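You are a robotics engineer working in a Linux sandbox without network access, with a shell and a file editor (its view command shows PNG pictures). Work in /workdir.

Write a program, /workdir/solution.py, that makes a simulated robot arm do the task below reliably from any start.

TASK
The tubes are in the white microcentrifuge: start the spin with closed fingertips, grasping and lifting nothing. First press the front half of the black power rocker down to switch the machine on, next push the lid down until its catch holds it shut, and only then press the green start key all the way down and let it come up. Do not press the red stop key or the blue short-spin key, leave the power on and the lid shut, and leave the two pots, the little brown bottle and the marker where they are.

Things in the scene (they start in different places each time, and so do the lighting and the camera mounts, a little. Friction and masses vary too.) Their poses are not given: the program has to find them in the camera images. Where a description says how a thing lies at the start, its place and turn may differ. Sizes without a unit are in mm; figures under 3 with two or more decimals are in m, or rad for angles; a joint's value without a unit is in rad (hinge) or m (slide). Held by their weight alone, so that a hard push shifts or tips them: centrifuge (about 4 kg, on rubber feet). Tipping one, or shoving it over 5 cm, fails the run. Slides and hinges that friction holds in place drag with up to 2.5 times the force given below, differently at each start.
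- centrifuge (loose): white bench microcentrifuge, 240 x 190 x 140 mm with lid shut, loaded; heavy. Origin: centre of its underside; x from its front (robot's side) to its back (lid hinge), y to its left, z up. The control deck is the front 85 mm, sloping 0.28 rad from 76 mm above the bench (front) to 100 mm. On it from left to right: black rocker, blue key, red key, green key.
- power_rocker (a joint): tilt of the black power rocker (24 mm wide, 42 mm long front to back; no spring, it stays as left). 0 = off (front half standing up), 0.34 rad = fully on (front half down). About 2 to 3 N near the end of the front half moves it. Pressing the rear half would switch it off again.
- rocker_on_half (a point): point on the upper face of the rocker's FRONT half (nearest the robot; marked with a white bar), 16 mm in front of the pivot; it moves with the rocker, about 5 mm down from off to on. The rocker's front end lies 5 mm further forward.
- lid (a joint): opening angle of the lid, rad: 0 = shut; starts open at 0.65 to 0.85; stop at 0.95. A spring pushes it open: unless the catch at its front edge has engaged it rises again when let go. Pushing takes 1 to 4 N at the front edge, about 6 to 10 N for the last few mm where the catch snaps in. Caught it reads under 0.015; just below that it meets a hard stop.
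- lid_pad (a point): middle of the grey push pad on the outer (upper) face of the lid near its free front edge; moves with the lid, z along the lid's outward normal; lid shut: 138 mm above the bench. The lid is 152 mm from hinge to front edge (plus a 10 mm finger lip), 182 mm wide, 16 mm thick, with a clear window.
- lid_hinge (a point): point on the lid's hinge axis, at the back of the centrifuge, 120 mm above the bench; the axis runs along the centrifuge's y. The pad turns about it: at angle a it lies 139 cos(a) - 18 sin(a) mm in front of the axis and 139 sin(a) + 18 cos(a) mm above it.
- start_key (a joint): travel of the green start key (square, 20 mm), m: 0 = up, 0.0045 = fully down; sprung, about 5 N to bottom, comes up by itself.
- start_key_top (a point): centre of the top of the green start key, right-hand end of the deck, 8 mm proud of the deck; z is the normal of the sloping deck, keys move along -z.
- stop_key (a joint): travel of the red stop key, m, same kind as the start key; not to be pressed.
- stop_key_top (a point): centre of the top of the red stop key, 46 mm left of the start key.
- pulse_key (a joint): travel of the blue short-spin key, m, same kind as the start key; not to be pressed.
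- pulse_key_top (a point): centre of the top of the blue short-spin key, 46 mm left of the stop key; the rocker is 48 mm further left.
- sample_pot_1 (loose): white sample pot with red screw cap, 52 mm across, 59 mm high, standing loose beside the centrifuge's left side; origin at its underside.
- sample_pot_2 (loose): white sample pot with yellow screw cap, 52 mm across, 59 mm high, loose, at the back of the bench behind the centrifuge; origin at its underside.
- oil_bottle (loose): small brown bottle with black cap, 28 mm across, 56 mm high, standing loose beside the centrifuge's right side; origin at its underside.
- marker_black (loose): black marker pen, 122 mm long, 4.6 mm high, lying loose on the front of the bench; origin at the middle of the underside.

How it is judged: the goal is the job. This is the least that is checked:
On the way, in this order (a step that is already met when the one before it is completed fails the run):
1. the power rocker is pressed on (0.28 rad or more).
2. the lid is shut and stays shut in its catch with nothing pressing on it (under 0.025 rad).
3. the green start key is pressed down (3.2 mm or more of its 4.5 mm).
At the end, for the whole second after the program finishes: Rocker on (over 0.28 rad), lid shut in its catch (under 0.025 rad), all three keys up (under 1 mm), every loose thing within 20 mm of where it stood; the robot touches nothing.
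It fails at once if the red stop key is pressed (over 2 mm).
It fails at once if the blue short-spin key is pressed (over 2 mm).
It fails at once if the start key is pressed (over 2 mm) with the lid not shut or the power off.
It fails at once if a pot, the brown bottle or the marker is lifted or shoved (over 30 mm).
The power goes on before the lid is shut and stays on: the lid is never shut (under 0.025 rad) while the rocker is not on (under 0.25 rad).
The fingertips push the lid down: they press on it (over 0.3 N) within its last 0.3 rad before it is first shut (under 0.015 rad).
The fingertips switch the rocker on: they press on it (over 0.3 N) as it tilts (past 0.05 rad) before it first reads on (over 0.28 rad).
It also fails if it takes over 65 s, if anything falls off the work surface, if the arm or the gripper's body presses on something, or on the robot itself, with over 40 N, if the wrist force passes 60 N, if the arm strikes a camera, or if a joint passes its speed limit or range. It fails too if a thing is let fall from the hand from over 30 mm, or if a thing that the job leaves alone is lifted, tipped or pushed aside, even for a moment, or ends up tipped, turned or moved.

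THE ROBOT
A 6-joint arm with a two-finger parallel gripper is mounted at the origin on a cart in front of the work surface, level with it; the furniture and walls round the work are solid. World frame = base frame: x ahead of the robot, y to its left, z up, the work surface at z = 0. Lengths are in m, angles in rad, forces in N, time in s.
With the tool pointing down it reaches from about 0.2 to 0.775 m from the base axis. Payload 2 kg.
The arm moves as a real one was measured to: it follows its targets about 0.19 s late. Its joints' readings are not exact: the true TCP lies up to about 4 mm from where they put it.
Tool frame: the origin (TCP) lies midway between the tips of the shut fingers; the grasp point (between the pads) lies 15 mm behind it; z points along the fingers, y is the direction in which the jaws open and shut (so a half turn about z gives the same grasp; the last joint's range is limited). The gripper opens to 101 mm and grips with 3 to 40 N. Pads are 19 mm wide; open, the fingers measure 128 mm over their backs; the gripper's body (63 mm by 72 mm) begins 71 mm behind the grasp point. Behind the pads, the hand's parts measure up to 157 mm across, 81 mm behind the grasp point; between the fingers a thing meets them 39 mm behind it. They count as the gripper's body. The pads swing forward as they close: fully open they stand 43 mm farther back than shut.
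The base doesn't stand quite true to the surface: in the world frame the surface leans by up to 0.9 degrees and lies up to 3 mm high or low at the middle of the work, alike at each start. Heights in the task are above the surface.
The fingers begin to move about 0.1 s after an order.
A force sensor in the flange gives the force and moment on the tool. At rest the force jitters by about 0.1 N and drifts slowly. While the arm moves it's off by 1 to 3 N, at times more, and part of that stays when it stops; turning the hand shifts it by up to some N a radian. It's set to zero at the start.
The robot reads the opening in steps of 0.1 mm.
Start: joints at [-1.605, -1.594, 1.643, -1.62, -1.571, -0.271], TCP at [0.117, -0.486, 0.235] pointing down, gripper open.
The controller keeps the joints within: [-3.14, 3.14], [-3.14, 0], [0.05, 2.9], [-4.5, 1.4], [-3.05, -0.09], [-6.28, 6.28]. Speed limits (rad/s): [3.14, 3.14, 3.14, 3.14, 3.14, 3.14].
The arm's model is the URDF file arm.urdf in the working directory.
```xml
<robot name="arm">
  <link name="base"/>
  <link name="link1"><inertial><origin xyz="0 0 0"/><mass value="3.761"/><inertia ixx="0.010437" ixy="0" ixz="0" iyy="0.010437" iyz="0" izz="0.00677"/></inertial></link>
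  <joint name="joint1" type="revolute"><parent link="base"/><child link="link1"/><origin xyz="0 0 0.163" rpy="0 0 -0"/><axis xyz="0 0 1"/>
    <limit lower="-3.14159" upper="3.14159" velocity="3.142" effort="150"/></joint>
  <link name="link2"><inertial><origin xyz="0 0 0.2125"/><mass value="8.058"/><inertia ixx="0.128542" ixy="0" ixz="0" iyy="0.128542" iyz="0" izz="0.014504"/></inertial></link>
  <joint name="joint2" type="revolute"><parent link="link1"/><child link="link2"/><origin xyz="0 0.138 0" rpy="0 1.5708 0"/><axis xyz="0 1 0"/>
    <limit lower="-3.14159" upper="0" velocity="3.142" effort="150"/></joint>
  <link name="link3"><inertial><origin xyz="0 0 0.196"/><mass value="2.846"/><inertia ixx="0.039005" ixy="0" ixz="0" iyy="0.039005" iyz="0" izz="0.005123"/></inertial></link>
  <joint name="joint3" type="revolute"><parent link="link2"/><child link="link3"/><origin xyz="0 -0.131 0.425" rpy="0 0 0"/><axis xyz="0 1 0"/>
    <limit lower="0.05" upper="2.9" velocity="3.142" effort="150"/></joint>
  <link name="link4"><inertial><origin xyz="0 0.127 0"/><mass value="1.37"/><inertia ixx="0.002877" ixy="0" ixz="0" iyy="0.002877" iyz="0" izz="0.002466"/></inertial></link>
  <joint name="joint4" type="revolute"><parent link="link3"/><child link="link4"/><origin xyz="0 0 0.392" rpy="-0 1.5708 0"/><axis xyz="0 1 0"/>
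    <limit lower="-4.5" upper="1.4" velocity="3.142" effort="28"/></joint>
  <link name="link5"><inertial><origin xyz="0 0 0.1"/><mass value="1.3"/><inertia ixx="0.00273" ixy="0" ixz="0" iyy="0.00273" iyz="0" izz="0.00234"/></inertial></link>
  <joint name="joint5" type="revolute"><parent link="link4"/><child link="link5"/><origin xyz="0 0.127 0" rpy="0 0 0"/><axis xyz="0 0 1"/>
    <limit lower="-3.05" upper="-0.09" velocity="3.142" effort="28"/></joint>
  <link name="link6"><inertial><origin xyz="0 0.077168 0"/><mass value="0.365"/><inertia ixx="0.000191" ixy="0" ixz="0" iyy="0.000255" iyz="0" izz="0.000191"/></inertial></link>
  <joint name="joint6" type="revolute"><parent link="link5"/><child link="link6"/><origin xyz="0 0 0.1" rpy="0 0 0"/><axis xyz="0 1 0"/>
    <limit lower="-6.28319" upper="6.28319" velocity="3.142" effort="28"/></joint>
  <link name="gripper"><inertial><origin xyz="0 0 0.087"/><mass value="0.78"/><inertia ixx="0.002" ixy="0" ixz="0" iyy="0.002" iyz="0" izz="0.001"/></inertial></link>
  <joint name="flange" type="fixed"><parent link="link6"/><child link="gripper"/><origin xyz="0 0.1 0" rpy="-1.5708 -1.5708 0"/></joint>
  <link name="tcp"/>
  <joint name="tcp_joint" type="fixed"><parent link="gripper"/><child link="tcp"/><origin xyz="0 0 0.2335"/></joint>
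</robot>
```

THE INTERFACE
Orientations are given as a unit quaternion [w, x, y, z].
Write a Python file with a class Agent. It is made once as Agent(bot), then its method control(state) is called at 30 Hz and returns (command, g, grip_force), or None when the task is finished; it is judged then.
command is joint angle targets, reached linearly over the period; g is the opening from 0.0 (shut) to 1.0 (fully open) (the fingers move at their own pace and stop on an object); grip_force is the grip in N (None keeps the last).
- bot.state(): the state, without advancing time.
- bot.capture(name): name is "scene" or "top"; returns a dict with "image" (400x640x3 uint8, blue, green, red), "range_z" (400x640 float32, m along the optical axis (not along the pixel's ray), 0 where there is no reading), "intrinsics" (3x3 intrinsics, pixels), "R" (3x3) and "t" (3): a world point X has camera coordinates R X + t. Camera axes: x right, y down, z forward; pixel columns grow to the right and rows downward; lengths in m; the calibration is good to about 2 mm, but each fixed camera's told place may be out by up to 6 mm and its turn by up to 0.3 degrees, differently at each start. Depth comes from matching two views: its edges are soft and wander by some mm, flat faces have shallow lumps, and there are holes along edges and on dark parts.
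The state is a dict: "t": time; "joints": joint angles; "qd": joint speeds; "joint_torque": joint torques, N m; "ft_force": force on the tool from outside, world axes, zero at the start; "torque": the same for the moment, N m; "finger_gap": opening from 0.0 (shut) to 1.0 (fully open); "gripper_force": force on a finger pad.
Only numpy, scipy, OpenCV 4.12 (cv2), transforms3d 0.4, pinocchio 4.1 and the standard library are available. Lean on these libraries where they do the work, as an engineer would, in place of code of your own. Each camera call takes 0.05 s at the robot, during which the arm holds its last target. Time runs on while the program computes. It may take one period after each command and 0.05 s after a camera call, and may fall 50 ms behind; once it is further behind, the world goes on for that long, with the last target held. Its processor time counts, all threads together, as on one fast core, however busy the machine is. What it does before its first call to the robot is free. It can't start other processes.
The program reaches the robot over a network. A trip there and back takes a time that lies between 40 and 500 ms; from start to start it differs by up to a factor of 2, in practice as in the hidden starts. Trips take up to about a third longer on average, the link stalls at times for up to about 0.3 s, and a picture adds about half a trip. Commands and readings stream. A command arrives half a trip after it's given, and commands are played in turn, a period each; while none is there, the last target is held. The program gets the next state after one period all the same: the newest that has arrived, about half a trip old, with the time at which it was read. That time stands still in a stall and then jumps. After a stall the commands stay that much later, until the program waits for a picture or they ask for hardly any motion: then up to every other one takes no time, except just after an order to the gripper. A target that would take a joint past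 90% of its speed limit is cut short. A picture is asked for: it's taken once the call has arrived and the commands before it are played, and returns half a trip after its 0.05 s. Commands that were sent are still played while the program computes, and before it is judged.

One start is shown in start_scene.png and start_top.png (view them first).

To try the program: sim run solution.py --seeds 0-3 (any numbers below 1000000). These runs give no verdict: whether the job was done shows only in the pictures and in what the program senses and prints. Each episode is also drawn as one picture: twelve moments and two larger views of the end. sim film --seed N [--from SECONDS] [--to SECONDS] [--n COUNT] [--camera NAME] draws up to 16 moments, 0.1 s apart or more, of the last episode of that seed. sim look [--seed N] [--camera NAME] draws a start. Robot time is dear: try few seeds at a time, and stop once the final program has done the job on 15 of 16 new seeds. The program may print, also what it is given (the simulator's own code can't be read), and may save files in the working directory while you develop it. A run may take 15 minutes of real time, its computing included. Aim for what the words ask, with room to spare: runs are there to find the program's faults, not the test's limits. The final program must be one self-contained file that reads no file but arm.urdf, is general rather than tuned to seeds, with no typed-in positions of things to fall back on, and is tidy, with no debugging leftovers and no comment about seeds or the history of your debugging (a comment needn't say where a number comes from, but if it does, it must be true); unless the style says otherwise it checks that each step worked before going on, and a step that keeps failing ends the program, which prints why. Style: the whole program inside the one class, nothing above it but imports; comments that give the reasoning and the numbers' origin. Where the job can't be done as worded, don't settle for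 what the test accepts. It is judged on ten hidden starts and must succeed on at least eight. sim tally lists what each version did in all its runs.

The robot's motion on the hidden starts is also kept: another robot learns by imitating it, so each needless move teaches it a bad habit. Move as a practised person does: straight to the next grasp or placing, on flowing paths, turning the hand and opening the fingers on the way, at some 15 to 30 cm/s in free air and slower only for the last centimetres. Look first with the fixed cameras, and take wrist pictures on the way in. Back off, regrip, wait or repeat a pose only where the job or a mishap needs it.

```bash
cd /workdir; ls -la; sim --help; cat arm.urdf | head -5; nproc
```

View /workdir/start_scene.png

View /workdir/start_top.png

```text
total 760
drwxr-xr-x  3 agent agent   4096 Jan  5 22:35 .
drwxr-xr-x 23 root  root    4096 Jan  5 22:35 ..
-rw-r--r--  1 agent agent   2854 Jan  1  1970 arm.urdf
drwxr-xr-x  2 agent agent   4096 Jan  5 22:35 pics
-rw-r--r--  1 agent agent 361256 Jan  1  1970 start_scene.png
-rw-r--r--  1 agent agent 393291 Jan  1  1970 start_top.png
usage: sim [-h] {run,look,film,tally} ...

positional arguments:
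  {run,look,film,tally}

options:
  -h, --help            show this help message and exit
<robot name="arm">
  <link name="base"/>
  <link name="link1"><inertial><origin xyz="0 0 0"/><mass value="3.761"/><inertia ixx="0.010437" ixy="0" ixz="0" iyy="0.010437" iyz="0" izz="0.00677"/></inertial></link>
  <joint name="joint1" type="revolute"><parent link="base"/><child link="link1"/><origin xyz="0 0 0.163" rpy="0 0 -0"/><axis xyz="0 0 1"/>
    <limit lower="-3.14159" upper="3.14159" velocity="3.142" effort="150"/></joint>
4
```

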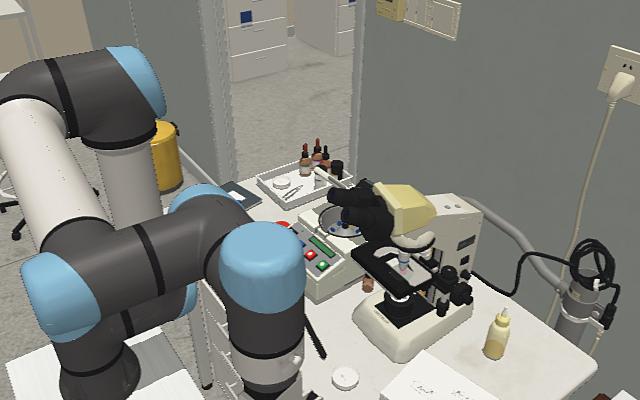

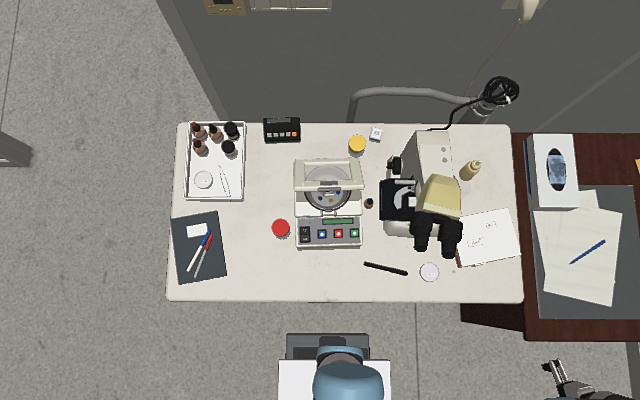

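```bash
cd /workdir; sim run --help; sim look --help; sim film --help; mkdir -p data; cat > cap.py <<'E'
import numpy as np, pickle, time, os
class Agent:
    def __init__(s, bot):
        s.bot=bot
    def control(s, st):
        d={'st':st}
        for n in ['top','scene']:
            d[n]=[s.bot.capture(n) for i in range(3)]
            print(s.bot.state()['t'])
        k=len(os.listdir('data'))
        name='data/c_%.6f.pkl'%d['top'][0]['t'][0]
        pickle.dump(d,open(name,'wb'))
        print(name, st)
        return None
E
sim run cap.py --seeds 0-7; ls data pics
```

```text
usage: sim run [-h] [--seeds SEEDS] [--film] program

positional arguments:
  program

options:
  -h, --help     show this help message and exit
  --seeds SEEDS
  --film
usage: sim look [-h] [--seed SEED] [--camera CAMERA]

options:
  -h, --help       show this help message and exit
  --seed SEED
  --camera CAMERA
usage: sim film [-h] [--seed SEED] [--from START] [--to STOP] [--n N]
                [--camera CAMERA]

options:
  -h, --help       show this help message and exit
  --seed SEED
  --from START
  --to STOP
  --n N
  --camera CAMERA
seed 0: ran (2.61 s)
  peaks (forces smoothed over 0.04 s; joint_speed as a share of its limit): {'wrist_N': 0.03, 'joint_speed': 0.0}
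  printed:
    0.5917
    1.25
    data/c_0.070036.pkl {'t': 0.0, 'joints': array([-1.6053  , -1.5939  ,  1.6434  , -1.6203  , -1.5708  , -0.271308]), 'qd': array([ 0.00111241, -0.00040975, -0.00162464, -0.00131293, -0.00105433,
            0.00013815]), 'joint_torque': array([ 1.07860912e-01, -2.18211016e+01, -2.24967414e+01, -2.40860554e+00,
           -1.25263900e-02,  7.03954188e-03]), 'ft_force': array([0., 0., 0.]), 'torque': array([-4.36107096e-05, -6.13616616e-04,  3.71183072e-04]), 'gripper_force': 0.0, 'finger_gap': 0.9999603174603174}
seed 1: ran (2.27 s)
  peaks (forces smoothed over 0.04 s; joint_speed as a share of its limit): {'wrist_N': 0.03, 'joint_speed': 0.0}
  printed:
    0.4333
    0.9333
    data/c_0.065198.pkl {'t': 0.0, 'joints': array([-1.6053  , -1.5939  ,  1.6434  , -1.6203  , -1.5708  , -0.271296]), 'qd': array([-2.09078777e-05,  3.89161868e-04, -1.38291984e-03, -6.99053751e-04,
            2.09934229e-03,  1.56814219e-03]), 'joint_torque': array([ 1.11694196e-01, -2.18442815e+01, -2.24879925e+01, -2.40598039e+00,
            7.00716970e-03,  1.64300381e-02]), 'ft_force': array([0., 0., 0.]), 'torque': array([0.00711217, 0.00474117, 0.00267994]), 'gripper_force': 0.0, 'finger_gap': 0.9999603174603174}
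seed 2: ran (2.68 s)
  peaks (forces smoothed over 0.04 s; joint_speed as a share of its limit): {'wrist_N': 0.03, 'joint_speed': 0.0}
  printed:
    0.6667
    1.3333
    data/c_0.077875.pkl {'t': 0.0, 'joints': array([-1.6053  , -1.5939  ,  1.6434  , -1.6203  , -1.5708  , -0.271296]), 'qd': array([-2.25281131e-04, -6.34067928e-04,  1.05875755e-03, -3.95361557e-05,
            1.30523299e-03, -1.06691841e-03]), 'joint_torque': array([ 1.07924415e-01, -2.18598632e+01, -2.24974322e+01, -2.40895793e+00,
           -1.09224227e-02, -1.27644175e-02]), 'ft_force': array([0., 0., 0.]), 'torque': array([-0.00010918,  0.00103324,  0.00077916]), 'gripper_force': 0.0, 'finger_gap': 0.9999603174603174}
seed 3: ran (2.18 s)
  peaks (forces smoothed over 0.04 s; joint_speed as a share of its limit): {'wrist_N': 0.03, 'joint_speed': 0.0}
  printed:
    0.4167
    0.8583
    data/c_0.067272.pkl {'t': 0.0, 'joints': array([-1.6053  , -1.5939  ,  1.6434  , -1.6203  , -1.5708  , -0.271296]), 'qd': array([-4.95178602e-04,  9.19109138e-04,  1.95926675e-04,  2.86698407e-04,
           -1.15699075e-05, -6.82053465e-04]), 'joint_torque': array([ 9.31295002e-02, -2.18860421e+01, -2.25014146e+01, -2.38912627e+00,
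           -2.58091825e-03, -2.56615907e-03]), 'ft_force': array([0., 0., 0.]), 'torque': array([-0.00559901,  0.00087696,  0.00426827]), 'gripper_force': 0.0, 'finger_gap': 0.9999603174603174}
seed 4: ran (2.28 s)
  peaks (forces smoothed over 0.04 s; joint_speed as a share of its limit): {'wrist_N': 0.03, 'joint_speed': 0.0}
  printed:
    0.4667
    0.9417
    data/c_0.068886.pkl {'t': 0.0, 'joints': array([-1.6053  , -1.5939  ,  1.6434  , -1.6203  , -1.5708  , -0.271296]), 'qd': array([ 0.00011376,  0.00048835, -0.00044958, -0.00136239, -0.00044423,
            0.000528  ]), 'joint_torque': array([ 1.04841641e-01, -2.18735785e+01, -2.25014937e+01, -2.40194797e+00,
           -2.67310296e-02, -9.70435718e-03]), 'ft_force': array([0., 0., 0.]), 'torque': array([ 0.00099322, -0.00185765,  0.00869291]), 'gripper_force': 0.0, 'finger_gap': 0.9999603174603174}
seed 5: ran (2.41 s)
  peaks (forces smoothed over 0.04 s; joint_speed as a share of its limit): {'wrist_N': 0.03, 'joint_speed': 0.0}
  printed:
    0.625
    1.075
    data/c_0.079147.pkl {'t': 0.0, 'joints': array([-1.6053  , -1.5939  ,  1.6434  , -1.6203  , -1.5708  , -0.271308]), 'qd': array([ 0.00073821,  0.00182989, -0.00078242, -0.0020936 ,  0.00081729,
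            0.00011239]), 'joint_torque': array([ 1.06590134e-01, -2.19059765e+01, -2.25191991e+01, -2.39380057e+00,
           -3.14753988e-02,  8.19846343e-03]), 'ft_force': array([0., 0., 0.]), 'torque': array([-0.00836598, -0.00294241, -0.00071373]), 'gripper_force': 0.0, 'finger_gap': 0.9999603174603174}
seed 6: ran (2.15 s)
  peaks (forces smoothed over 0.04 s; joint_speed as a share of its limit): {'wrist_N': 0.03, 'joint_speed': 0.0}
  printed:
    0.4
    0.825
    data/c_0.036530.pkl {'t': 0.0, 'joints': array([-1.6053  , -1.5939  ,  1.6434  , -1.6203  , -1.5708  , -0.271296]), 'qd': array([-0.00059309,  0.00151325,  0.00013731, -0.00149179, -0.00021285,
            0.00065026]), 'joint_torque': array([ 9.93449168e-02, -2.18754442e+01, -2.24986018e+01, -2.38538256e+00,
            5.99495124e-03,  7.87316887e-03]), 'ft_force': array([0., 0., 0.]), 'torque': array([ 0.00103476, -0.00559865,  0.00386047]), 'gripper_force': 0.0, 'finger_gap': 0.9999603174603174}
seed 7: ran (2.36 s)
  peaks (forces smoothed over 0.04 s; joint_speed as a share of its limit): {'wrist_N': 0.03, 'joint_speed': 0.0}
  printed:
    0.5
    1.0083
    data/c_0.042471.pkl {'t': 0.0, 'joints': array([-1.6053  , -1.5939  ,  1.6434  , -1.6203  , -1.5708  , -0.271296]), 'qd': array([-0.00036065,  0.00016217,  0.00010317, -0.00048325,  0.00167113,
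           -0.00080918]), 'joint_torque': array([  0.10438264, -21.85551434, -22.51292941,  -2.3685246 ,
            -0.02446711,  -0.02461416]), 'ft_force': array([0., 0., 0.]), 'torque': array([ 0.00659758, -0.00229964, -0.00609157]), 'gripper_force': 0.0, 'finger_gap': 0.9999603174603174}
8 run
data:
c_0.036530.pkl
c_0.042471.pkl
c_0.065198.pkl
c_0.067272.pkl
c_0.068886.pkl
c_0.070036.pkl
c_0.077875.pkl
c_0.079147.pkl

pics:
```

```bash
cd /workdir; cat > v.py <<'E'
import numpy as np,pickle,glob,cv2
np.set_printoptions(precision=4,suppress=True,linewidth=150)
T=[];S=[];D=[]
for f in sorted(glob.glob('data/c_*')):
    d=pickle.load(open(f,'rb'))
    for n in ['top','scene']:
        c=d[n][0]; print(n,-c['R'].T@c['t'],c['R'][2],c['intrinsics'].ravel()[[0,2,4,5]], np.std(d[n][0]['image'].astype(float)-d[n][1]['image']), np.median(abs(d[n][0]['range_z']-d[n][1]['range_z'])))
    c=d['top'][0]
    T.append(cv2.resize(c['image'][140:270,265:395],None,fx=3.6,fy=3.6,interpolation=cv2.INTER_CUBIC))
    S.append(cv2.resize(d['scene'][0]['image'][160:320,240:400],None,fx=2.9,fy=2.9,interpolation=cv2.INTER_CUBIC))
    v,u=np.mgrid[:400,:640];K=c['intrinsics'];z=c['range_z']
    P=(np.stack([(u-K[0,2])/K[0,0]*z,(v-K[1,2])/K[1,1]*z,z],-1)-c['t'])@c['R']
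    h=cv2.applyColorMap(np.clip(P[...,2]*1000,0,255).astype(np.uint8),cv2.COLORMAP_TURBO);h[z==0]=0
    D.append(cv2.resize(h[140:270,265:395],None,fx=3.6,fy=3.6,interpolation=0))
    h=cv2.applyColorMap(np.clip(P[...,2]*500,0,255).astype(np.uint8),cv2.COLORMAP_TURBO);h[z==0]=0
    cv2.imwrite('pics/h.png',cv2.resize(h,None,fx=2,fy=2,interpolation=0))
g=lambda L:np.vstack([np.hstack(L[:4]),np.hstack(L[4:8])])
cv2.imwrite('pics/T.png',g(T));cv2.imwrite('pics/S.png',g(S));cv2.imwrite('pics/D.png',g(D))
E
python3 v.py
```

View /workdir/pics/T.png

View /workdir/pics/S.png

View /workdir/pics/D.png

View /workdir/pics/h.png

```text
top [0.3246 0.0591 1.4667] [ 0.1859 -0.0056 -0.9826] [479.9841 315.6493 479.9841 194.6271] 1.5280892931737748 0.004703939
scene [-0.0273 -0.8091  0.9459] [ 0.4693  0.6607 -0.5859] [549.442  326.0987 549.442  202.5435] 1.0317976121592909 0.0023237169
top [0.3417 0.088  1.4357] [ 0.1781 -0.0376 -0.9833] [479.9841 315.6493 479.9841 194.6271] 1.6951423892008386 0.0045161247
scene [-0.0589 -0.8306  0.9176] [ 0.494   0.6621 -0.5635] [549.442  326.0987 549.442  202.5435] 1.034842619448932 0.0022712946
top [0.3403 0.0791 1.439 ] [ 0.1703 -0.0172 -0.9852] [479.9841 315.6493 479.9841 194.6271] 1.5722955072724274 0.004532397
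scene [-0.0288 -0.8188  0.9233] [ 0.4746  0.6639 -0.5779] [549.442  326.0987 549.442  202.5435] 1.0563289110551182 0.0022414327
top [0.3418 0.0714 1.4629] [ 0.1773 -0.0078 -0.9841] [479.9841 315.6493 479.9841 194.6271] 1.54077479647847 0.004658103
scene [-0.0401 -0.8257  0.9335] [ 0.4629  0.671  -0.5792] [549.442  326.0987 549.442  202.5435] 1.077421034525227 0.0023483932
top [0.3426 0.0773 1.4357] [ 0.1961 -0.0197 -0.9804] [479.9841 315.6493 479.9841 194.6271] 1.6156374851128577 0.0045056343
scene [-0.0336 -0.8148  0.9449] [ 0.4663  0.6503 -0.5997] [549.442  326.0987 549.442  202.5435] 1.032703937942317 0.0022877455
top [0.3406 0.0898 1.4434] [ 0.1944 -0.0124 -0.9808] [479.9841 315.6493 479.9841 194.6271] 1.545762769703077 0.0045523643
scene [-0.0449 -0.8373  0.9208] [ 0.4657  0.668  -0.5805] [549.442  326.0987 549.442  202.5435] 0.9565681047128809 0.0022822917
top [0.3265 0.0719 1.4679] [ 0.1897 -0.0078 -0.9818] [479.9841 315.6493 479.9841 194.6271] 1.565745066061551 0.0046132803
scene [-0.0496 -0.8375  0.9293] [ 0.47    0.6618 -0.5841] [549.442  326.0987 549.442  202.5435] 1.0568245380963888 0.002333045
top [0.3169 0.0778 1.4656] [ 0.2014 -0.0148 -0.9794] [479.9841 315.6493 479.9841 194.6271] 1.6119626285327044 0.0046977997
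scene [-0.038  -0.8096  0.9217] [ 0.4852  0.6651 -0.5676] [549.442  326.0987 549.442  202.5435] 1.142740815990271 0.0022481978
```

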